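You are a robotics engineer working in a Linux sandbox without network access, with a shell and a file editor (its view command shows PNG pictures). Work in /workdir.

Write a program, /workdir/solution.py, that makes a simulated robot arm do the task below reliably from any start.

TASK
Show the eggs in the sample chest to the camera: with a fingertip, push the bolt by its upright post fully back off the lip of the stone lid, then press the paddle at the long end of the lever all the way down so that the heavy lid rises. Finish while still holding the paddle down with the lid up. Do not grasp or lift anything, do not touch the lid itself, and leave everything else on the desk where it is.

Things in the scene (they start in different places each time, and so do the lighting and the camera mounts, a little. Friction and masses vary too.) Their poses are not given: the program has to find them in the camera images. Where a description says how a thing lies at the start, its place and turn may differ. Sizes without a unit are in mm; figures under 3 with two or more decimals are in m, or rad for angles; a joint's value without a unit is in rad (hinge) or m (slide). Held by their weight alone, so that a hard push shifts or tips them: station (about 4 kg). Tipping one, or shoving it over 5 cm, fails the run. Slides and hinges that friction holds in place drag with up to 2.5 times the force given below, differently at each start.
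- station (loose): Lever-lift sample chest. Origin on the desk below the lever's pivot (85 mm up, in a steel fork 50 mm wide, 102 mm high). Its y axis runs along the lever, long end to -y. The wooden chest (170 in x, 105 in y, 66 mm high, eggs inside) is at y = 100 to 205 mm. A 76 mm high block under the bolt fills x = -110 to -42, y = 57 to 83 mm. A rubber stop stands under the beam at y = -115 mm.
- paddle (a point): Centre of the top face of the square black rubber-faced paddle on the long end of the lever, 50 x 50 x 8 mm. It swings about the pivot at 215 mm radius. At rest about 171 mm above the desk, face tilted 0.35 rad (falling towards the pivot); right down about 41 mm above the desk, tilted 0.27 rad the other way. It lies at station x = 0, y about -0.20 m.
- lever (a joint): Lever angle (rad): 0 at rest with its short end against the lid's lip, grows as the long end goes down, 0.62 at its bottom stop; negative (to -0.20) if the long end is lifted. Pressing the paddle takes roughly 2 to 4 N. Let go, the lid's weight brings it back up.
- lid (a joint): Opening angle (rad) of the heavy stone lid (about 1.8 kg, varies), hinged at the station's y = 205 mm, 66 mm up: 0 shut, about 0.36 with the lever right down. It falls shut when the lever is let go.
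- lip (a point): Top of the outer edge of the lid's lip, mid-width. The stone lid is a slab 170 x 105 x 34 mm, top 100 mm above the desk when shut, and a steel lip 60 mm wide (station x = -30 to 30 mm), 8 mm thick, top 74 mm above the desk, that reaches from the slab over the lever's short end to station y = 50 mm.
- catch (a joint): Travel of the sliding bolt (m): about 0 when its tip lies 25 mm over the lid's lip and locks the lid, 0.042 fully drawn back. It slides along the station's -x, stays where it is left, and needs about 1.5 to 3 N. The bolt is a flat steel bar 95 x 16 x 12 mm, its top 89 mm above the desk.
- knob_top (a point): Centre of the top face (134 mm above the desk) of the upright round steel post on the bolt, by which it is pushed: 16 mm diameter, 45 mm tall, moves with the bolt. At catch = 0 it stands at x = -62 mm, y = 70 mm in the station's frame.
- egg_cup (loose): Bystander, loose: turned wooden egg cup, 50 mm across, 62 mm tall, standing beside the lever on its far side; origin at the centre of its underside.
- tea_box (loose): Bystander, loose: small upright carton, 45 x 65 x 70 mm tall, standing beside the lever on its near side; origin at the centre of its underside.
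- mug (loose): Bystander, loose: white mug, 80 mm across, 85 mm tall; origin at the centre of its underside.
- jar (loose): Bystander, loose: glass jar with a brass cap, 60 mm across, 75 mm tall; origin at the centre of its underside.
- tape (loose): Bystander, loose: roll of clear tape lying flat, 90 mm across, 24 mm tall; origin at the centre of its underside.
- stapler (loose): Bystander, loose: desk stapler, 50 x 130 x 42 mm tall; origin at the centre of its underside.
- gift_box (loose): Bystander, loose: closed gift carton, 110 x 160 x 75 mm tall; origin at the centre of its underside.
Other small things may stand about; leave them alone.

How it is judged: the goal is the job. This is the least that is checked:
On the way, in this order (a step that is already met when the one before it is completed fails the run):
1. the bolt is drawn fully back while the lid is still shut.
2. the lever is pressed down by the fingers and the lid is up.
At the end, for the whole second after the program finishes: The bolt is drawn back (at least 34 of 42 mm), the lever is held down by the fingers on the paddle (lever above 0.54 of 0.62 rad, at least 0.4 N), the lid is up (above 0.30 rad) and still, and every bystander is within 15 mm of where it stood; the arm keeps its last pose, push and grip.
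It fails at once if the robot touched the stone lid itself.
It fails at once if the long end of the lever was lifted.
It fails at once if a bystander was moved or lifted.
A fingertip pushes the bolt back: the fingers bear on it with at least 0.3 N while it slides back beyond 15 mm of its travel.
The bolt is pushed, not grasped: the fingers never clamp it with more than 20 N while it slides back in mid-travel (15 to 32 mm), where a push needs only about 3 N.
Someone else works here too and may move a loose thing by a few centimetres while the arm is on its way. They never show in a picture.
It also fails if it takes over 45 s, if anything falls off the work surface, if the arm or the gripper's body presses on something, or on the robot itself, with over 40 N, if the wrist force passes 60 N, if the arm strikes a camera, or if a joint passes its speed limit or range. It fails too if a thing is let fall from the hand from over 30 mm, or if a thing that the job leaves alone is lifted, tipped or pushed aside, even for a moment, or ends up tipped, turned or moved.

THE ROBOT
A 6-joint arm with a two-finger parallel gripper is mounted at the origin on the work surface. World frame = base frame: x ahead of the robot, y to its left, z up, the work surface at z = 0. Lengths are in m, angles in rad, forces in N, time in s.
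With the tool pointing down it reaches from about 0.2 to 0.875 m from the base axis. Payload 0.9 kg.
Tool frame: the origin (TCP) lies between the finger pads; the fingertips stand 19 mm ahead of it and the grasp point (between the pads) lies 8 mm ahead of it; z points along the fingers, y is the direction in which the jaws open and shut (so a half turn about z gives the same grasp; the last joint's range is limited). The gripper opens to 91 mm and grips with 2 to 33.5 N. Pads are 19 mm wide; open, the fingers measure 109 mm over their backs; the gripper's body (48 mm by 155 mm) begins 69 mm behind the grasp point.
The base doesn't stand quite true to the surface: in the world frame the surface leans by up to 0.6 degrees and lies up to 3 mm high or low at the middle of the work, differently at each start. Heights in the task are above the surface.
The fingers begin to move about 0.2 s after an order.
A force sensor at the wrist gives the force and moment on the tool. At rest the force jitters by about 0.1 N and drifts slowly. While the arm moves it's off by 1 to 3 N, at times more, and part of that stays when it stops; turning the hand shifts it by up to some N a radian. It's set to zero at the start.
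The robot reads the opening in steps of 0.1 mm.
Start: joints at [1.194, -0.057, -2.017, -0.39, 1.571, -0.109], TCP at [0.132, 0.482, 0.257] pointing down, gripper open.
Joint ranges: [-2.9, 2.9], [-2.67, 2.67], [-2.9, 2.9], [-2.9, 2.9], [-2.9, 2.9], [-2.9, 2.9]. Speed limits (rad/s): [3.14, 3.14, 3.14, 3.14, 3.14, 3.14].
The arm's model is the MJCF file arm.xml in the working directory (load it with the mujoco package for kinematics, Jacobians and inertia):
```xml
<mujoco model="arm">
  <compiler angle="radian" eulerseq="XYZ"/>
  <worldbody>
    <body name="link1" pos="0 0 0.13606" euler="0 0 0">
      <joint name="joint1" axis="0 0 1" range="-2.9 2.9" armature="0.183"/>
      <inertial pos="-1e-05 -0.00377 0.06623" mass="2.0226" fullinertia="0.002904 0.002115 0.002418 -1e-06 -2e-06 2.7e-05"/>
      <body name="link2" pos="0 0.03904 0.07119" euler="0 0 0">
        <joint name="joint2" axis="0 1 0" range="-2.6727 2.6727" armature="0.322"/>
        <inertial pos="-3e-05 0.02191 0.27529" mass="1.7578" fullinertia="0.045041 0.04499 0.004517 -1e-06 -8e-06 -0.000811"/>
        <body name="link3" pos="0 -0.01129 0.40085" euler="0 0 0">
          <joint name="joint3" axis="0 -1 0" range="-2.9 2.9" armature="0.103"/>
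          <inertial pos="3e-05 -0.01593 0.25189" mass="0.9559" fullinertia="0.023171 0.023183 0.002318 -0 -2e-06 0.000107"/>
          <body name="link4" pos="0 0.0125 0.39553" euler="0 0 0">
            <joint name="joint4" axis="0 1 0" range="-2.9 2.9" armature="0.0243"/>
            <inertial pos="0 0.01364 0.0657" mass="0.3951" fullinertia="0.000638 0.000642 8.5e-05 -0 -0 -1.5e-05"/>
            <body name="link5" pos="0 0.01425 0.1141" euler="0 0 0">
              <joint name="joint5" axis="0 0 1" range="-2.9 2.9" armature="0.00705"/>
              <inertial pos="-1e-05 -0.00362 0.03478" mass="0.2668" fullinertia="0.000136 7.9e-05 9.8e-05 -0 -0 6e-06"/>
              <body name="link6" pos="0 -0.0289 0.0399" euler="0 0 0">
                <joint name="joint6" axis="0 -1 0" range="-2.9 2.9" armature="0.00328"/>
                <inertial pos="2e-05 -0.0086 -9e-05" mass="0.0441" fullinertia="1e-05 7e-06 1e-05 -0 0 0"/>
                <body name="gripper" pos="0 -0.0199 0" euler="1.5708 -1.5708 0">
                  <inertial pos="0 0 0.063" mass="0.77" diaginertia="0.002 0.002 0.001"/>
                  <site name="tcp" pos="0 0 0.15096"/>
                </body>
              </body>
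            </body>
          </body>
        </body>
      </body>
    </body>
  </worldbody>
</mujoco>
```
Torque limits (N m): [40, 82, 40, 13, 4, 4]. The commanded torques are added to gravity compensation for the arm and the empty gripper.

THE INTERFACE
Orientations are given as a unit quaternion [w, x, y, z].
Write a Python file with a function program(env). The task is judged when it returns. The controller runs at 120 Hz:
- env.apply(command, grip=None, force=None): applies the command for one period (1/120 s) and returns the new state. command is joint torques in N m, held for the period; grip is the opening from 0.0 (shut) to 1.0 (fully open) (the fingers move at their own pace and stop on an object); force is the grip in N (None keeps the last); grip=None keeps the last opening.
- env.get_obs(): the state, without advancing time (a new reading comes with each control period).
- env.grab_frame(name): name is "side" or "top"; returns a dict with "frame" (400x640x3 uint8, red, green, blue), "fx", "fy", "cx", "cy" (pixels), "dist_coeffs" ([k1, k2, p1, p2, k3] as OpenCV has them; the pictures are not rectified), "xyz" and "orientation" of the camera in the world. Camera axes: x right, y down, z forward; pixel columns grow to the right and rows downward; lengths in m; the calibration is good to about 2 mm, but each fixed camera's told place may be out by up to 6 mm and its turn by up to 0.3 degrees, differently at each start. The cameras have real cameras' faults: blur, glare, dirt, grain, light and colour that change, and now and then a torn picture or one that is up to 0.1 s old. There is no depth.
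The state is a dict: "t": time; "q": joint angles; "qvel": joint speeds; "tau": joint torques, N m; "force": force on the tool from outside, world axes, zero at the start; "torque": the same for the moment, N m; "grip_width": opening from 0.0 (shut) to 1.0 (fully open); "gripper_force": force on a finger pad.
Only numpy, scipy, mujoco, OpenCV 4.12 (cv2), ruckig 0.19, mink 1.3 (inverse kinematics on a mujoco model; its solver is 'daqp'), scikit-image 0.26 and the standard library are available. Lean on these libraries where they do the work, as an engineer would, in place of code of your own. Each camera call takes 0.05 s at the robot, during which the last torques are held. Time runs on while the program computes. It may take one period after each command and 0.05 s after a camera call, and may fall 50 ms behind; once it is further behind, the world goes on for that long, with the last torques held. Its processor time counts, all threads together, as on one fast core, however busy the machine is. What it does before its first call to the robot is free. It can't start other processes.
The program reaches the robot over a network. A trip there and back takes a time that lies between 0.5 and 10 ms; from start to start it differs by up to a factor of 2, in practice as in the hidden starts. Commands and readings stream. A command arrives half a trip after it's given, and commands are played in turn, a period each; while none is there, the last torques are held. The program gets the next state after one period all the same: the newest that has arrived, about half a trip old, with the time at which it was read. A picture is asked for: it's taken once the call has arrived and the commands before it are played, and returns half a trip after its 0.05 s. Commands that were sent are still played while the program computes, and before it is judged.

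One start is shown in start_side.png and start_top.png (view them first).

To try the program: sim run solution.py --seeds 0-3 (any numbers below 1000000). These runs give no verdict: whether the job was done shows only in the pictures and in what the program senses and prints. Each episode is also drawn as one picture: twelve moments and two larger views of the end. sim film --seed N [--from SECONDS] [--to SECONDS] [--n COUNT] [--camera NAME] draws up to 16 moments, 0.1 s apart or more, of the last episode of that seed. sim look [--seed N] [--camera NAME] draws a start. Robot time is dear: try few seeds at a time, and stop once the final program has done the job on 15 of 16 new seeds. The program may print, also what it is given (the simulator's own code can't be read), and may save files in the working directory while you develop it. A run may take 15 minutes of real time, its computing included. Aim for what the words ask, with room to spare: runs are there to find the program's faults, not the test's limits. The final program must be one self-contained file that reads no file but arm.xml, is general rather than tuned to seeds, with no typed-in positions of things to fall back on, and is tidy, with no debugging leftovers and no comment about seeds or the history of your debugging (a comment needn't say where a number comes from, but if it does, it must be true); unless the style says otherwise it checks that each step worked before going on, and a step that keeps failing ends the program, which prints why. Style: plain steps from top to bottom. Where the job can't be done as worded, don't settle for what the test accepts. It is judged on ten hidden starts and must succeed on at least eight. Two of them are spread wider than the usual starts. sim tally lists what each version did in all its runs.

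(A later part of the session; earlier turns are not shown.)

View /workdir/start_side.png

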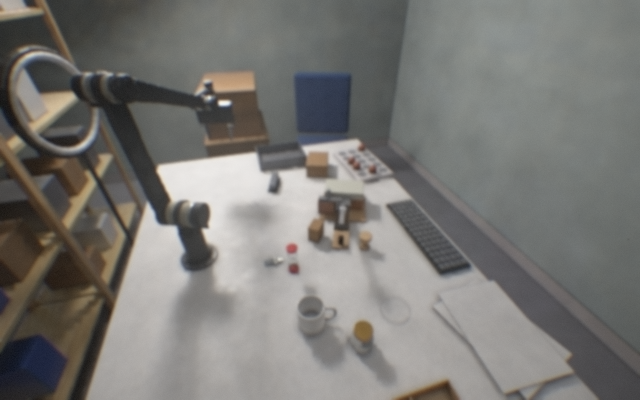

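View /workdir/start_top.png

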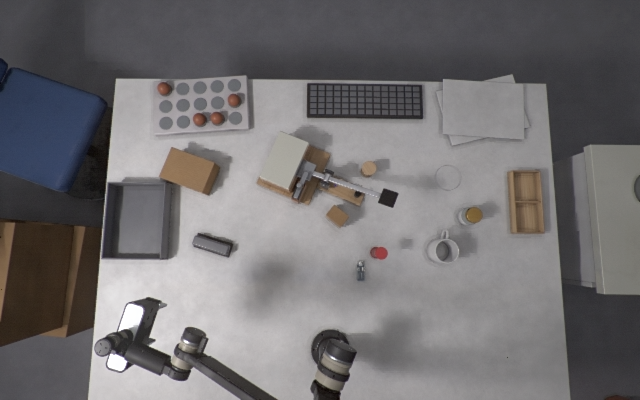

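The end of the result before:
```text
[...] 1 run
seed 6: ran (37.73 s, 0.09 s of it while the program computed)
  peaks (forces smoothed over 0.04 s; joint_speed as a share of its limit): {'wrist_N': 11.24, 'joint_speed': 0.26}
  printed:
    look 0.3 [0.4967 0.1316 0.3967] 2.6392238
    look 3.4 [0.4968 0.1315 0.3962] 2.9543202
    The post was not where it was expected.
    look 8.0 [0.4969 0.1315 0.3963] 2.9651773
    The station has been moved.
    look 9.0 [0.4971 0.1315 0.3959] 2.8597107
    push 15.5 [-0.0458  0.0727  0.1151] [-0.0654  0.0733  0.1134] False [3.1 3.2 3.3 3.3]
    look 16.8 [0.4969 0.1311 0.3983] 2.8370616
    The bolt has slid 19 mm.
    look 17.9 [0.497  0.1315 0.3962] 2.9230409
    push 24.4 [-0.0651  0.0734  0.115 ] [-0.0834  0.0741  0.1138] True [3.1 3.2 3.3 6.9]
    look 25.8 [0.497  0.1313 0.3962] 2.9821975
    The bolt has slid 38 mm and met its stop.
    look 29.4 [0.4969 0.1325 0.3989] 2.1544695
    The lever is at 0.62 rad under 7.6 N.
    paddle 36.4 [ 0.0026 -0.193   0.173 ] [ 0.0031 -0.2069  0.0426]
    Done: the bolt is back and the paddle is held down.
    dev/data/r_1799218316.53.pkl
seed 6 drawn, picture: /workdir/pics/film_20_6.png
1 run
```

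```bash
cd /workdir; sed -n '1,50p;195,500p' solution.py; awk 'length>120' solution.py; sim run solution.py --seeds 2000-2007
```

```text
"""Draw back the bolt of the sample chest, then hold the lever's paddle down so that the lid stays up.

The station is found in the top camera. The shut fingers, pointing down, do the rest by touch.
Lengths are in m, angles in rad, forces in N.
"""
import cv2
import mink
import mujoco
import numpy as np
import ruckig
from scipy.optimize import minimize
from scipy.spatial.transform import Rotation

DT = 1 / 120
TRIES = 3

# The station, in its own frame.
POST = np.array([-0.062, 0.070, 0.134])     # centre of the post's top, bolt shut
POST_RADIUS = 0.008
BOLT_TRAVEL = 0.042
PIVOT_HEIGHT = 0.085
PADDLE_RADIUS = 0.215
PADDLE_REST_HEIGHT = 0.171
PADDLE_REST_TILT = 0.35
LEVER_TRAVEL = 0.62
BOARD_TOP = 0.012                           # the wooden base and the beam are estimated from pictures
BEAM_HALF_WIDTH = 0.007

# The shut fingers, measured in a picture.
TIP_HALF_WIDTH = 0.0095                     # across the pads
TIP_HALF_THICKNESS = 0.008                  # along the jaws

# Fingertip heights.
TRAVEL_HEIGHT = 0.22                        # clears the whole station
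HOVER_HEIGHT = 0.16                         # clears the post
POST_HEIGHT = 0.115                         # meets the post, but clears the lid, the fork and the bolt

TOUCH = 0.5                                 # least force that counts as a contact
HOLD = 8.0                                  # keeps the lever on its stop
MAX_PUSH = 11.0                             # on the bolt

# How the hand leans when the paddle is down.
FINAL_LEAN = 0.33                           # away from the chest, so that the side camera sees past the wrist
OUTWARD_LEAN = 0.1                          # away from the robot, so that its near end clears small things


class StepFailed(Exception):
    """A step did not have the effect it should have."""



    def contrast(pose, image, half_width):
        sides = np.array([points + half_width * normals, points - half_width * normals])
        left, right = view.sample(image, to_world(pose, sides))
        return np.sqrt(np.linalg.norm(left - right, axis=1)).mean()

    for blur, half_width in [(1.8, 0.005), (0.7, 0.0025)]:
        image = cv2.GaussianBlur(view.image, (0, 0), blur)
        simplex = pose + half_width * np.vstack([np.zeros(3), np.diag([1, 1, 5])])
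        pose = minimize(lambda p: -contrast(p, image, half_width), pose, method="Nelder-Mead",
                        options={"initial_simplex": simplex, "xatol": 2e-4, "fatol": 0.01}).x
    beside = [pose + [*(turn(pose[2])[:2, :2] @ [dx, dy]), 0] for dx in (-0.01, 0.01) for dy in (-0.01, 0.01)]
    return pose, contrast(pose, image, half_width) / np.mean([contrast(p, image, half_width) for p in beside])


def locate_station(arm, last=None):
    """The station's pose: anywhere in front of the robot, or near where it was last seen."""
    for _ in range(TRIES):
        view = arm.look()
        if last is None:
            guess = search_station(view, (0.52, 0), 0.35, np.arange(-np.pi, np.pi, 0.05))
        else:
            guess = search_station(view, last[:2], 0.08, last[2] + np.arange(-0.4, 0.41, 0.04))
        pose, contrast = fit_station(view, guess)
        if contrast > 1.6:
            return pose
    raise StepFailed("the top camera does not show the station clearly")


# ---------------------------------------------------------------- the arm

class Arm:
    """Moves the tip of the shut fingers along smooth paths, and senses what it touches."""

    TIP = 0.019                                             # ahead of the TCP
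    BANDWIDTH, DAMPING, INTEGRAL_RATE = 24.0, 0.8, 5.0
    TORQUE_LIMIT = 0.7 * np.array([40, 82, 40, 13, 4, 4])
    INTEGRAL_LIMIT = np.array([10, 12, 10, 4, 2.5, 0.5])
    WRIST_FORCE_LIMIT = 25.0

    def __init__(self, env):
        self.env = env
        self.model = mujoco.MjModel.from_xml_path("arm.xml")
        self.model.jnt_range[:] *= 0.92                     # the IK tilts the hand rather than near a limit
        self.data = mujoco.MjData(self.model)
        self.ik = mink.Configuration(self.model)
        self.task = mink.FrameTask("tcp", "site", position_cost=1.0, orientation_cost=0.03)
        self.limits = [mink.ConfigurationLimit(self.model)]
        self.inertia = np.zeros((6, 6))
        self.integral = np.zeros(6)
        self.speed_ref = np.zeros(6)
        self.read(env.get_obs())
        self.target, self.target_hand = self.tip, self.hand
        self.ik.update(self.state["q"])

    def read(self, state):
        self.state = state
        self.data.qpos[:] = state["q"]
        mujoco.mj_forward(self.model, self.data)
        tcp = self.data.site("tcp")
        self.hand = tcp.xmat.reshape(3, 3).copy()
        self.tip = tcp.xpos + self.TIP * self.hand[:, 2]
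        self.touch = 2 * state["gripper_force"]             # the pad reading is half the load on the tip

    def touching(self):
        return self.touch > TOUCH

    def solve(self):
        """The joint angles for the present target."""
        self.task.set_target(mink.SE3.from_rotation_and_translation(
            mink.SO3.from_matrix(self.target_hand), self.target - self.TIP * self.target_hand[:, 2]))
        for _ in range(2):
            speed = mink.solve_ik(self.ik, [self.task], DT, "daqp", damping=1e-7, limits=self.limits)
            self.ik.integrate_inplace(speed, DT)
        return self.ik.q

    def step(self, integrate=True):
        """One period of computed-torque control, with an integral term for friction and load."""
        q_ref = self.ik.q
        speed_ref = (self.solve() - q_ref) / DT
        accel_ref = (speed_ref - self.speed_ref) / DT
        self.speed_ref = speed_ref
        mujoco.mj_fullM(self.model, self.data, self.inertia)
        spring = self.inertia @ (self.BANDWIDTH ** 2 * (q_ref - self.state["q"]))
        damper = self.inertia @ (2 * self.DAMPING * self.BANDWIDTH * (speed_ref - self.state["qvel"]))
        if integrate:
            self.integral = np.clip(self.integral + self.INTEGRAL_RATE * DT * spring,
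                                    -self.INTEGRAL_LIMIT, self.INTEGRAL_LIMIT)
        torque = self.inertia @ accel_ref + spring + damper + self.integral
        self.read(self.env.apply(np.clip(torque, -self.TORQUE_LIMIT, self.TORQUE_LIMIT), grip=0.0, force=10.0))
        if np.linalg.norm(self.state["force"]) > self.WRIST_FORCE_LIMIT:
            raise StepFailed(f"over {self.WRIST_FORCE_LIMIT:.0f} N at the wrist")

    def wait(self, seconds):
        for _ in range(round(seconds / DT)):
            self.step()

    def follow(self, path, length, speed, until=None):
        """Follow path(0..1) -> (tip, hand). Returns True if until() ended the move early."""
        planner, plan, out = ruckig.Ruckig(1, DT), ruckig.InputParameter(1), ruckig.OutputParameter(1)
        plan.current_position, plan.target_position = [0.0], [length]
        plan.max_velocity, plan.max_acceleration, plan.max_jerk = [speed], [0.8], [5.0]
        result = ruckig.Result.Working
        while result == ruckig.Result.Working:
            result = planner.update(plan, out)
            out.pass_to_input(plan)
            self.target, self.target_hand = path(out.new_position[0] / length)
            self.step()
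            if until is not None and until():
                return True
        return False

    def move(self, goal, speed, hand=None, until=None):
        """Follow a straight line to goal, turning the hand on the way."""
        start, start_hand = self.target, self.target_hand
        swing = np.zeros(3) if hand is None else Rotation.from_matrix(hand @ start_hand.T).as_rotvec()

        def line(s):
            return start + s * (goal - start), Rotation.from_rotvec(s * swing).as_matrix() @ start_hand

        length = max(np.linalg.norm(goal - start), 0.4 * np.linalg.norm(swing), 1e-4)
        return self.follow(line, length, speed, until)

    def rise(self, height):
        """Go straight up, if the tip is below height."""
        if self.target[2] < height - 0.001:
            self.move(np.append(self.target[:2], height), 0.2)

    def bear(self, force, seconds):
        """Settle on pushing along the fingers with the given force."""
        for _ in range(round(seconds / DT)):
            speed = np.clip(0.002 * (force - self.touch), -0.01, 0.01)
            self.target = self.target + speed * DT * self.target_hand[:, 2]
            self.step(integrate=False)

    def look(self):
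        """Come to rest on gravity compensation alone and take pictures."""
        self.wait(0.25)
        self.integral[:] = 0
        self.read(self.env.apply(np.zeros(6)))
        joints = [self.data.body(f"link{i}").xpos for i in range(2, 7)]
        capsules = [(a, b, 0.045) for a, b in zip(joints, joints[1:])] + [(joints[-1], self.tip, 0.02)]
        for back in (0.09, 0.14):
            middle = self.tip - back * self.hand[:, 2]
            capsules.append((middle - 0.06 * self.hand[:, 1], middle + 0.06 * self.hand[:, 1], 0.035))
        return View([self.env.grab_frame("top") for _ in range(3)], capsules)


# ---------------------------------------------------------------- the steps

def hand_down(arm, pose, point, twist):
    """The hand pointing down over a station point; at twist 0 the jaws open along the lever.

    Of the two half turns, it takes the one nearer to halfway from the last joint's angle to zero.
    """
    x, y, _ = to_world(pose, point)
    preferred = np.arctan2(y, x) - 0.5 * arm.state["q"][5]
    yaw = pose[2] + twist
    yaw += np.pi * round((preferred - yaw) / np.pi)
    return turn(yaw) @ np.diag([1.0, -1, -1])


def about_station(pose, rotation_vector):
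    """The world rotation that turns by a rotation vector given in the station's axes."""
    return Rotation.from_rotvec(turn(pose[2]) @ rotation_vector).as_matrix()


def hover(arm, pose, point, twist):
    """Go to a point over the station, following it if someone has moved it. Returns its present pose."""
    goal = to_world(pose, point)
    if np.linalg.norm((goal - arm.target)[:2]) > 0.1:
        arm.rise(TRAVEL_HEIGHT)
        arm.move(np.append(goal[:2], TRAVEL_HEIGHT), 0.35, hand_down(arm, pose, point, twist))
    for _ in range(TRIES):
        arm.move(goal, 0.2, hand_down(arm, pose, point, twist))
        seen = locate_station(arm, pose)
        if np.linalg.norm(to_world(seen, point) - goal) < 0.008:
            return pose
        print("The station has been moved.")
        pose, goal = seen, to_world(seen, point)
    raise StepFailed("the station does not stay in one place")


def feel_post(arm, pose, x, y):
    """From (x, y), touch the post's side, where the bolt cannot give. Returns its y, or None if missed."""
    if arm.move(to_world(pose, [x, y, POST_HEIGHT]), 0.06, until=arm.touching):
        return None
    found = arm.move(to_world(pose, [x, POST[1], POST_HEIGHT]), 0.025, until=arm.touching)
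    y = to_station(pose, arm.tip)[1]
    arm.move(to_world(pose, [x, y - 0.008, POST_HEIGHT]), 0.05)
    return y + TIP_HALF_THICKNESS + POST_RADIUS if found else None


def push_post(arm, pose, x, y, travel, drags):
    """Push the post at (x, y) back until it meets its stop, by travel at most.

    The station itself slides under a few newtons more than the bolt does, so the push ends as soon
    as the force rises above the bolt's drag, whose readings collect in drags. The push slants down,
    so that friction does not lift the station. Returns the fingertip's place at the first contact
    and at the end and whether it met a stop, or None if the post was missed.
    """
    x += POST_RADIUS + TIP_HALF_WIDTH + 0.02
    arm.rise(POST[2] + 0.012)
    arm.move(to_world(pose, [x, y, POST[2] + 0.012]), 0.15)
    start = to_world(pose, [x, y, POST_HEIGHT + 0.002])
    if arm.move(start, 0.06, until=arm.touching):
        return None
    direction = turn(pose[2]) @ [-1, 0, -0.1]
    if not arm.move(start + 0.045 * direction, 0.025, until=arm.touching):
        return None
    first, forces = arm.tip, []

    def at_stop():
        forces.append(arm.touch)
        if np.linalg.norm(arm.tip - first) > 0.003:
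            drags.append(arm.touch)
        limit = min(np.median(drags) + 2.0, MAX_PUSH) if len(drags) > 15 else MAX_PUSH
        return min(forces[-3:]) > limit

    stopped = arm.move(first + travel * direction, 0.02, until=at_stop)
    last = arm.tip
    arm.move(last - 0.012 * direction, 0.06)
    return first, last, stopped


def draw_bolt(arm, pose):
    """Push the bolt to its stop. Returns the station's pose, and the camera's error as the post shows it."""
    post_x, drawn, drags = POST[0] - 0.003, 0.0, []         # the bolt may start a few millimetres back
    for _ in range(TRIES):
        beside = [post_x, POST[1] - 0.036]
        arm.rise(HOVER_HEIGHT)
        pose = hover(arm, pose, [*beside, HOVER_HEIGHT], 0)
        post_y = feel_post(arm, pose, *beside)
        stroke = None
        if post_y is not None:
            stroke = push_post(arm, pose, post_x, post_y, BOLT_TRAVEL - drawn + 0.005, drags)
        if stroke is None:
            print("The post was not where it was expected.")
            continue

        # A new look shows how much of the stroke moved the station and not the bolt.
        first, last, stopped = stroke
        first_x = to_station(pose, first)[0]
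        arm.rise(HOVER_HEIGHT)
        pose = locate_station(arm, pose)
        last_x = to_station(pose, last)[0]
        drawn += first_x - last_x
        post_x = last_x - TIP_HALF_WIDTH - POST_RADIUS
        print(f"The bolt has slid {1000 * drawn:.0f} mm" + (" and met its stop." if stopped else "."))
        if drawn > (0.030 if stopped else 0.037):
            return pose, np.array([post_x - (POST[0] - BOLT_TRAVEL), post_y - POST[1], 0])
    arm.rise(HOVER_HEIGHT)
    raise StepFailed("the bolt could not be pushed fully back")


def swing_lever(arm, pose, pivot):
    """From the first touch on the paddle, press it to the stop. If that fails, let it back up gently.

    The hand turns with the lever about the pivot, so that the fingertip does not slip.
    """
    first, spoke, hand = arm.tip, arm.target - pivot, arm.target_hand

    def on_arc(angle):
        rotation = about_station(pose, [angle, 0, 0])
        return pivot + rotation @ spoke, rotation @ hand

    past_stop = LEVER_TRAVEL + 0.06
    if arm.follow(lambda s: on_arc(s * past_stop), PADDLE_RADIUS * past_stop, 0.035,
                  until=lambda: arm.touch > 0.8 * HOLD):
        arm.bear(HOLD, 1.0)
    a, b = first - pivot, arm.tip - pivot
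    lever = np.arctan2(np.cross(a, b) @ turn(pose[2])[:, 0], a @ b)
    print(f"The lever is at {lever:.2f} rad under {arm.touch:.1f} N.")
    if lever > LEVER_TRAVEL - 0.05 and arm.touch > 0.6 * HOLD:
        return True
    tip, hand_there = on_arc(lever)
    arm.move(tip, 0.035, hand_there)
    arm.follow(lambda s: on_arc(lever - s * (lever + 0.1)), PADDLE_RADIUS * (lever + 0.1), 0.05)
    return False


def press_paddle(arm, pose, offset):
    """Press the paddle all the way down and keep it there."""
    rest = paddle_centre(0) + offset
    for _ in range(TRIES):
        pose = hover(arm, pose, [*rest[:2], TRAVEL_HEIGHT], np.pi / 2)
        lean = about_station(pose, [FINAL_LEAN - LEVER_TRAVEL, 0, 0]) @ about_station(pose, [0, OUTWARD_LEAN, 0])
        arm.move(to_world(pose, rest + [0, 0, 0.025]), 0.15, lean @ hand_down(arm, pose, rest, np.pi / 2))
        if not arm.move(to_world(pose, rest - [0, 0, 0.015]), 0.03, until=arm.touching):
            print("The paddle was not where it was expected.")
        elif swing_lever(arm, pose, to_world(pose, offset + [0, 0, PIVOT_HEIGHT])):
            return
        arm.rise(TRAVEL_HEIGHT)
    raise StepFailed("the lever could not be pressed all the way down")


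def program(env):
    arm = Arm(env)
    try:
        pose = locate_station(arm)
        pose, offset = draw_bolt(arm, pose)
        press_paddle(arm, pose, offset)
    except StepFailed as reason:
        print(f"Gave up: {reason}.")
        return
    print("Done: the bolt is back and the paddle is held down.")
seed 2000: ran (24.22 s, 0.05 s of it while the program computed)
  peaks (forces smoothed over 0.04 s; joint_speed as a share of its limit): {'wrist_N': 10.56, 'joint_speed': 0.26}
  printed:
    The bolt has slid 37 mm and met its stop.
    The lever is at 0.62 rad under 7.7 N.
    Done: the bolt is back and the paddle is held down.
seed 2001: ran (24.19 s)
  peaks (forces smoothed over 0.04 s; joint_speed as a share of its limit): {'wrist_N': 11.11, 'joint_speed': 0.27}
  printed:
    The bolt has slid 38 mm and met its stop.
    The lever is at 0.62 rad under 7.7 N.
    Done: the bolt is back and the paddle is held down.
seed 2002: ran (24.46 s, 0.07 s of it while the program computed)
  peaks (forces smoothed over 0.04 s; joint_speed as a share of its limit): {'wrist_N': 11.73, 'joint_speed': 0.22}
  printed:
    The bolt has slid 41 mm and met its stop.
    The lever is at 0.62 rad under 7.6 N.
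    Done: the bolt is back and the paddle is held down.
seed 2003: ran (24.17 s, 0.07 s of it while the program computed)
  peaks (forces smoothed over 0.04 s; joint_speed as a share of its limit): {'wrist_N': 10.82, 'joint_speed': 0.25}
  printed:
    The bolt has slid 41 mm and met its stop.
    The lever is at 0.62 rad under 7.6 N.
    Done: the bolt is back and the paddle is held down.
seed 2004: ran (24.42 s, 0.05 s of it while the program computed)
  peaks (forces smoothed over 0.04 s; joint_speed as a share of its limit): {'wrist_N': 11.09, 'joint_speed': 0.28}
  printed:
    The bolt has slid 38 mm and met its stop.
    The lever is at 0.62 rad under 7.4 N.
    Done: the bolt is back and the paddle is held down.
seed 2005: ran (24.22 s)
  peaks (forces smoothed over 0.04 s; joint_speed as a share of its limit): {'wrist_N': 11.15, 'joint_speed': 0.23}
  printed:
    The bolt has slid 42 mm and met its stop.
    The lever is at 0.62 rad under 7.6 N.
    Done: the bolt is back and the paddle is held down.
seed 2006: ran (24.6 s)
  peaks (forces smoothed over 0.04 s; joint_speed as a share of its limit): {'wrist_N': 10.81, 'joint_speed': 0.25}
  printed:
    The bolt has slid 40 mm and met its stop.
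    The lever is at 0.62 rad under 7.7 N.
    Done: the bolt is back and the paddle is held down.
seed 2007: ran (24.65 s, 0.05 s of it while the program computed)
  peaks (forces smoothed over 0.04 s; joint_speed as a share of its limit): {'wrist_N': 12.92, 'joint_speed': 0.28}
  printed:
    The bolt has slid 38 mm and met its stop.
    The lever is at 0.62 rad under 9.1 N.
    Done: the bolt is back and the paddle is held down.
seed 2000 drawn, picture: /workdir/pics/film_28_2000.png
seed 2001 drawn, picture: /workdir/pics/film_28_2001.png
seed 2002 drawn, picture: /workdir/pics/film_28_2002.png
seed 2003 drawn, picture: /workdir/pics/film_28_2003.png
seed 2004 drawn, picture: /workdir/pics/film_28_2004.png
seed 2005 drawn, picture: /workdir/pics/film_28_2005.png
seed 2006 drawn, picture: /workdir/pics/film_28_2006.png
seed 2007 drawn, picture: /workdir/pics/film_28_2007.png
8 run
```

```bash
cd /workdir; sim run solution.py --seeds 2008-2015 | grep -v drawn; for s in $(seq 2000 2015); do sim film --seed $s --camera top --n 2; done; python -c "
import cv2,glob
for f in glob.glob('pics/part*2000*'): print(f,cv2.imread(f).shape)"
```

```text
seed 2008: ran (24.62 s)
  peaks (forces smoothed over 0.04 s; joint_speed as a share of its limit): {'wrist_N': 11.26, 'joint_speed': 0.27}
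  printed:
    The bolt has slid 40 mm and met its stop.
    The lever is at 0.62 rad under 7.7 N.
    Done: the bolt is back and the paddle is held down.
seed 2009: ran (23.98 s, 0.07 s of it while the program computed)
  peaks (forces smoothed over 0.04 s; joint_speed as a share of its limit): {'wrist_N': 11.18, 'joint_speed': 0.25}
  printed:
    The bolt has slid 41 mm and met its stop.
    The lever is at 0.62 rad under 7.6 N.
    Done: the bolt is back and the paddle is held down.
seed 2010: ran (24.5 s, 0.06 s of it while the program computed)
  peaks (forces smoothed over 0.04 s; joint_speed as a share of its limit): {'wrist_N': 11.3, 'joint_speed': 0.22}
  printed:
    The bolt has slid 40 mm and met its stop.
    The lever is at 0.62 rad under 7.9 N.
    Done: the bolt is back and the paddle is held down.
seed 2011: ran (24.44 s, 0.07 s of it while the program computed)
  peaks (forces smoothed over 0.04 s; joint_speed as a share of its limit): {'wrist_N': 11.41, 'joint_speed': 0.24}
  printed:
    The bolt has slid 42 mm and met its stop.
    The lever is at 0.62 rad under 7.6 N.
    Done: the bolt is back and the paddle is held down.
seed 2012: ran (24.62 s)
  peaks (forces smoothed over 0.04 s; joint_speed as a share of its limit): {'wrist_N': 11.16, 'joint_speed': 0.28}
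  printed:
    The bolt has slid 36 mm and met its stop.
    The lever is at 0.62 rad under 7.6 N.
    Done: the bolt is back and the paddle is held down.
seed 2013: ran (24.31 s, 0.06 s of it while the program computed)
  peaks (forces smoothed over 0.04 s; joint_speed as a share of its limit): {'wrist_N': 11.0, 'joint_speed': 0.27}
  printed:
    The bolt has slid 34 mm and met its stop.
    The lever is at 0.62 rad under 7.7 N.
    Done: the bolt is back and the paddle is held down.
seed 2014: ran (24.38 s, 0.06 s of it while the program computed)
  peaks (forces smoothed over 0.04 s; joint_speed as a share of its limit): {'wrist_N': 11.01, 'joint_speed': 0.24}
  printed:
    The bolt has slid 37 mm and met its stop.
    The lever is at 0.62 rad under 7.6 N.
    Done: the bolt is back and the paddle is held down.
seed 2015: ran (24.76 s, 0.05 s of it while the program computed)
  peaks (forces smoothed over 0.04 s; joint_speed as a share of its limit): {'wrist_N': 11.27, 'joint_speed': 0.26}
  printed:
    The bolt has slid 42 mm and met its stop.
    The lever is at 0.62 rad under 7.7 N.
    Done: the bolt is back and the paddle is held down.
8 run
picture: /workdir/pics/part_1_2000.png
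picture: /workdir/pics/part_2_2001.png
picture: /workdir/pics/part_3_2002.png
picture: /workdir/pics/part_4_2003.png
picture: /workdir/pics/part_5_2004.png
picture: /workdir/pics/part_6_2005.png
picture: /workdir/pics/part_7_2006.png
picture: /workdir/pics/part_8_2007.png
picture: /workdir/pics/part_9_2008.png
picture: /workdir/pics/part_10_2009.png
picture: /workdir/pics/part_11_2010.png
picture: /workdir/pics/part_12_2011.png
picture: /workdir/pics/part_13_2012.png
picture: /workdir/pics/part_14_2013.png
picture: /workdir/pics/part_15_2014.png
picture: /workdir/pics/part_16_2015.png
pics/part_1_2000.png (450, 1200, 3)
```

```bash
cd /workdir; python - <<'E'
import cv2,glob,numpy as np
D=[];S=[]
for s in range(2000,2016):
    im=cv2.imread(glob.glob(f'pics/part_*_{s}.png')[0]);a,b=im[:,:600],im[:,600:]
    g=lambda x:cv2.cvtColor(x,cv2.COLOR_BGR2GRAY)
    d=np.dstack([g(b),g(b),g(a)])[90:350,90:490];d=cv2.resize(d,None,fx=1.22,fy=1.22);cv2.putText(d,str(s),(5,15),0,.5,(0,255,255));D.append(d)
    f=cv2.imread(glob.glob(f'pics/film_*_{s}.png')[0])[675+150:675+330,600+200:600+420];f=cv2.resize(f,None,fx=2.2,fy=2.2,interpolation=cv2.INTER_CUBIC);cv2.putText(f,str(s),(5,15),0,.5,(0,0,255));S.append(f)
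for n,T in(('a',D),('b',S)):cv2.imwrite(f'/tmp/{n}.png',np.vstack([np.hstack(T[i:i+4]) for i in range(0,16,4)]))
Z=[]
for s in (2013,2015,2012,2011):
    im=cv2.imread(glob.glob(f'pics/part_*_{s}.png')[0]);Z.append(np.vstack([cv2.resize(im[160:290,o+180:o+330],None,fx=3.3,fy=3.3,interpolation=cv2.INTER_CUBIC) for o in(0,600)]))
cv2.imwrite('/tmp/c.png',np.hstack(Z))
E
```

View /tmp/a.png

View /tmp/b.png

View /tmp/c.png

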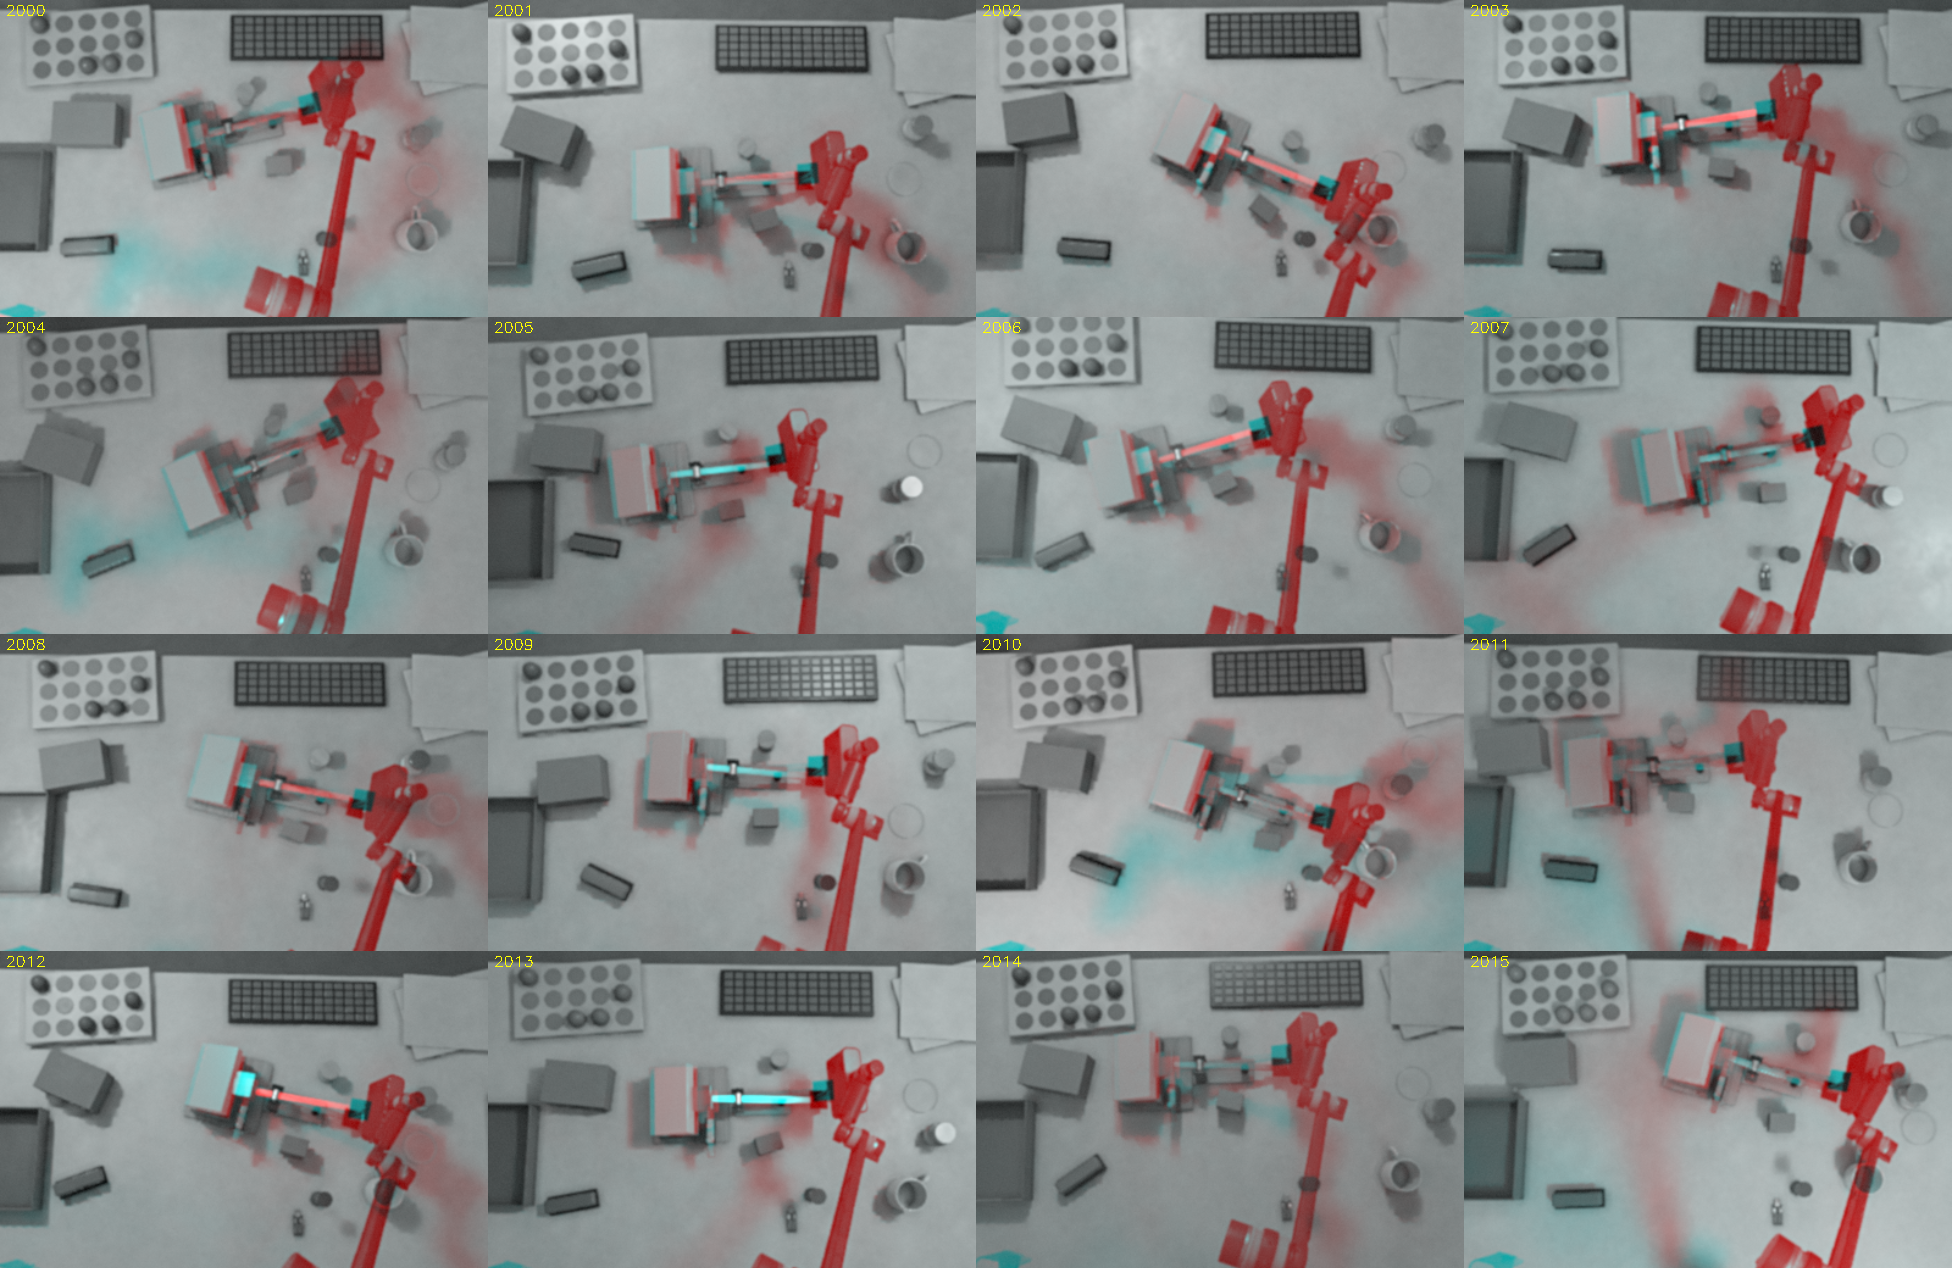

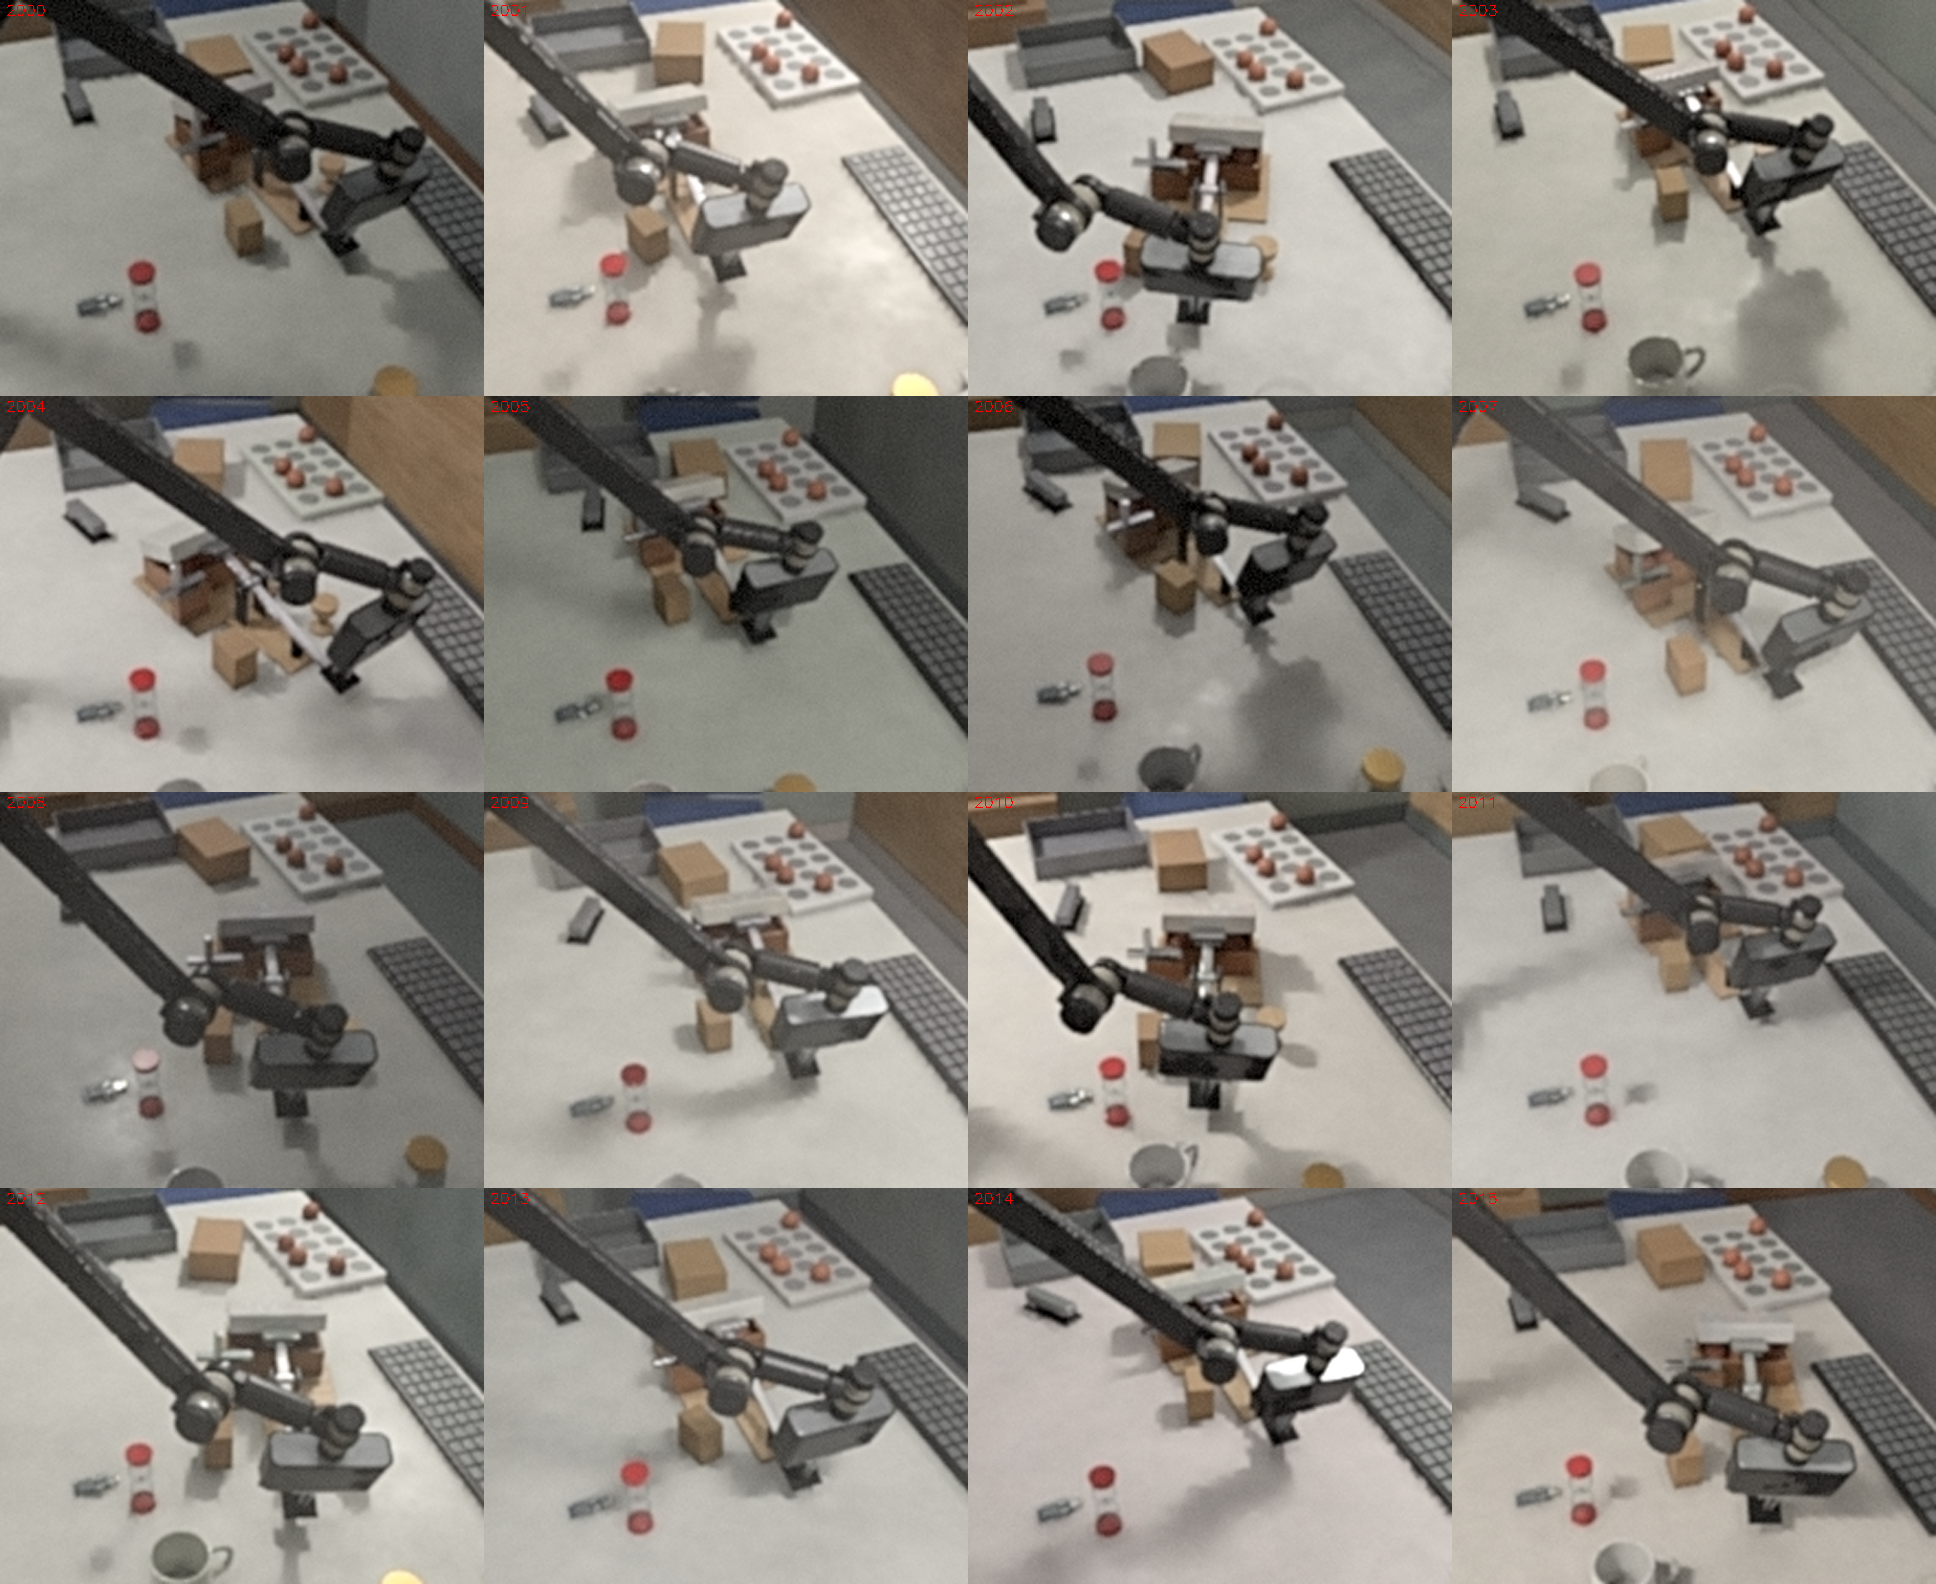

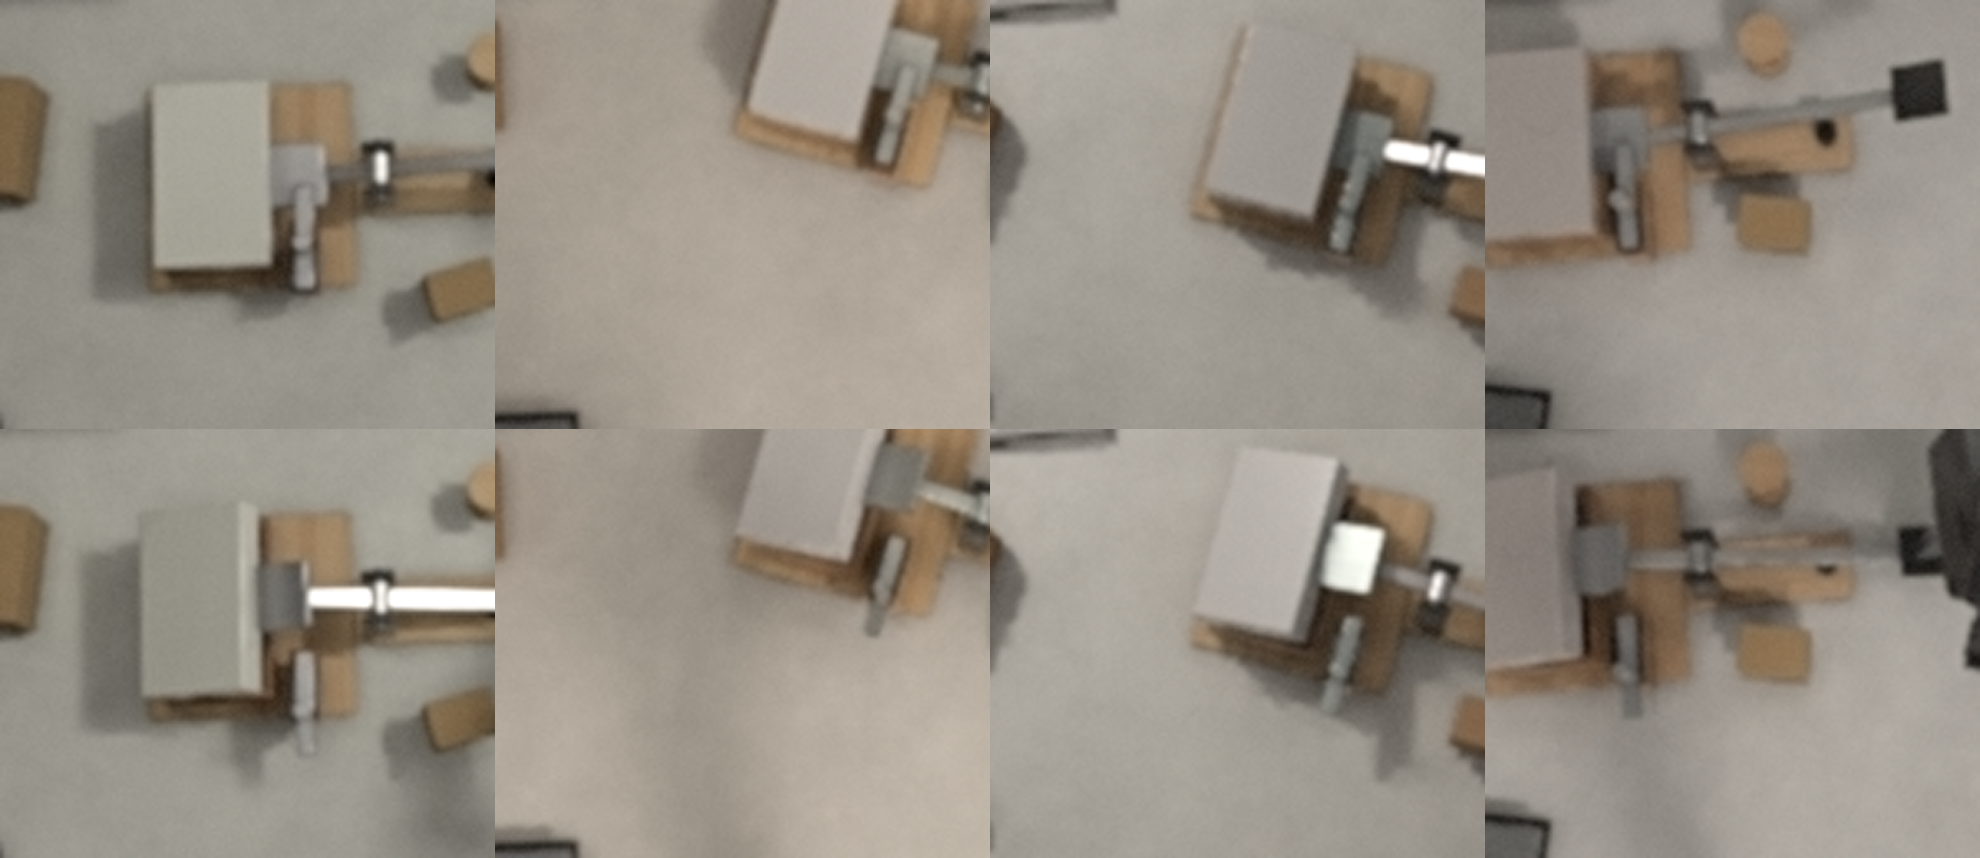

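```bash
cd /workdir; cat > dev/vis2.py <<'E'
import sys;sys.path.insert(0,'.')
import solution as S,numpy as np,mink,mujoco
from scipy.spatial.transform import Rotation as Ro
np.set_printoptions(suppress=True,linewidth=200,precision=2)
m=mujoco.MjModel.from_xml_path('arm.xml');c=mink.Configuration(m);task=mink.FrameTask('tcp','site',1,.3);lim=[mink.ConfigurationLimit(m)]
cam=np.array([.23,-.84,.81]);rng=np.random.default_rng(0)
poses=sorted([(rng.uniform(.48,.62),rng.uniform(-.08,.2),rng.uniform(-.5,.6)) for _ in range(30)],key=lambda p:p[2])
az=np.radians(np.arange(-90,181,30))
print('az: 0 = away from chest, 90 = station +x', np.degrees(az))
best={}
for p in poses:
  tip=S.to_world(p,S.paddle_centre(.62));out=[]
  for th in (.35,.5,.7):
    row=[]
    for a in az:
        R=S.turn(p[2]+a)@Ro.from_euler('x',th).as_matrix()@S.turn(np.pi/2*(1 if np.sin(p[2]+a)<0 else -1))@np.diag([1.,-1,-1])
        c.update(np.array([0,.3,-2,-.7,1.57,0]));task.set_target(mink.SE3.from_rotation_and_translation(mink.SO3.from_matrix(R),tip-.019*R[:,2]))
        for _ in range(8): c.integrate_inplace(mink.solve_ik(c,[task],1,'daqp',damping=1e-4,limits=lim),1)
        J=[c.data.body(f'link{i}').xpos.copy() for i in range(2,7)]
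        caps=[(J[1],J[2],.027),(J[2],J[2],.045),(J[2],J[3],.027),(J[4]-.055*R[:,2],tip-.1*R[:,2],.025),(tip-.125*R[:,2]-.05*R[:,1],tip-.125*R[:,2]+.05*R[:,1],.035)]
        ok=[]
        for e in S.to_world(p,[(x,.105,.08) for x in np.linspace(-.07,.07,9)]):
            d=(cam-e)/np.linalg.norm(cam-e)
            ok.append(all(np.linalg.norm(np.cross(np.linspace(a,b,30)-e,d),axis=1).min()>r for a,b,r in caps))
        row.append(np.mean(ok))
    out.append(''.join(str(int(r*9)) for r in row));best.setdefault(th,[]).append(max(row))
  print(np.array(p),tip[:2],*out)
for th in best:print(th,np.mean(best[th]),np.min(best[th]))
E
python dev/vis2.py
```

```text
az: 0 = away from chest, 90 = station +x [-90. -60. -30.   0.  30.  60.  90. 120. 150. 180.]
[ 0.61  0.15 -0.5 ] [ 0.51 -0.04] 9999990025 9999992015 9999981034
[ 0.52  0.04 -0.47] [ 0.43 -0.15] 9999999025 9999996015 9999982004
[ 0.57 -0.   -0.45] [ 0.48 -0.19] 9999997014 9999984004 9999981004
[ 0.59 -0.02 -0.44] [ 0.5  -0.21] 9999996103 9999973003 9999960103
[ 0.51  0.17 -0.44] [ 0.42 -0.03] 9999991035 9999993015 9999982025
[ 0.54 -0.02 -0.4 ] [ 0.45 -0.22] 9999996103 9999973003 9999940003
[ 0.58  0.03 -0.35] [ 0.5  -0.17] 9999972002 9999950002 9999913202
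[ 0.58  0.07 -0.16] [ 0.55 -0.14] 8999620000 9999413200 9999548610
[ 0.53  0.08 -0.15] [ 0.5  -0.13] 8999620000 9999512100 9999537501
[ 0.51  0.18 -0.1 ] [ 0.49 -0.03] 5999600000 9999513200 9999547771
[ 0.56  0.01 -0.07] [ 0.55 -0.2 ] 9999312000 9999145300 9999269700
[ 0.53 -0.04 -0.  ] [ 0.53 -0.25] 9996133100 9997156300 9997279600
[0.54 0.19 0.05] [ 0.55 -0.02] 5996134200 9998167510 9998399960
[0.5  0.16 0.1 ] [ 0.52 -0.05] 7995134200 9996377510 9996499940
[0.56 0.12 0.1 ] [ 0.59 -0.09] 9994255300 9995488610 9995599930
[ 0.6  -0.02  0.19] [ 0.64 -0.22] 9953588520 9973799720 9983799930
[0.5  0.11 0.21] [ 0.54 -0.1 ] 9972566410 9983699610 9993899930
[0.62 0.11 0.22] [ 0.66 -0.09] 9952699630 9972799930 9982899940
[0.56 0.   0.24] [ 0.61 -0.2 ] 9843698520 9953899720 9973999930
[0.54 0.13 0.28] [ 0.6  -0.08] 9853798620 9963999830 9974999940
[ 0.61 -0.05  0.3 ] [ 0.67 -0.25] 7635899742 9835999931 9944899936
[ 0.6  -0.07  0.3 ] [ 0.66 -0.27] 7535899741 9835999932 9944899936
[0.61 0.05 0.33] [ 0.68 -0.15] 7545999841 9836999940 9945999940
[0.55 0.07 0.36] [ 0.62 -0.13] 7546999730 9736999940 9937999940
[0.49 0.15 0.37] [ 0.57 -0.04] 8745899730 9845999930 9956999940
[0.48 0.15 0.5 ] [ 0.58 -0.04] 5448999941 8549999940 9739999940
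[0.49 0.1  0.52] [ 0.6  -0.09] 5459999951 7459999940 9649999941
[0.55 0.17 0.53] [ 0.65 -0.01] 4459999962 7459999961 9649999960
[0.54 0.09 0.59] [ 0.66 -0.08] 3489999963 5379999962 7479999954
[0.57 0.03 0.6 ] [ 0.68 -0.15] 4489999974 4489999963 7479999955
0.35 1.0 1.0
0.5 1.0 1.0
0.7 1.0 1.0
```

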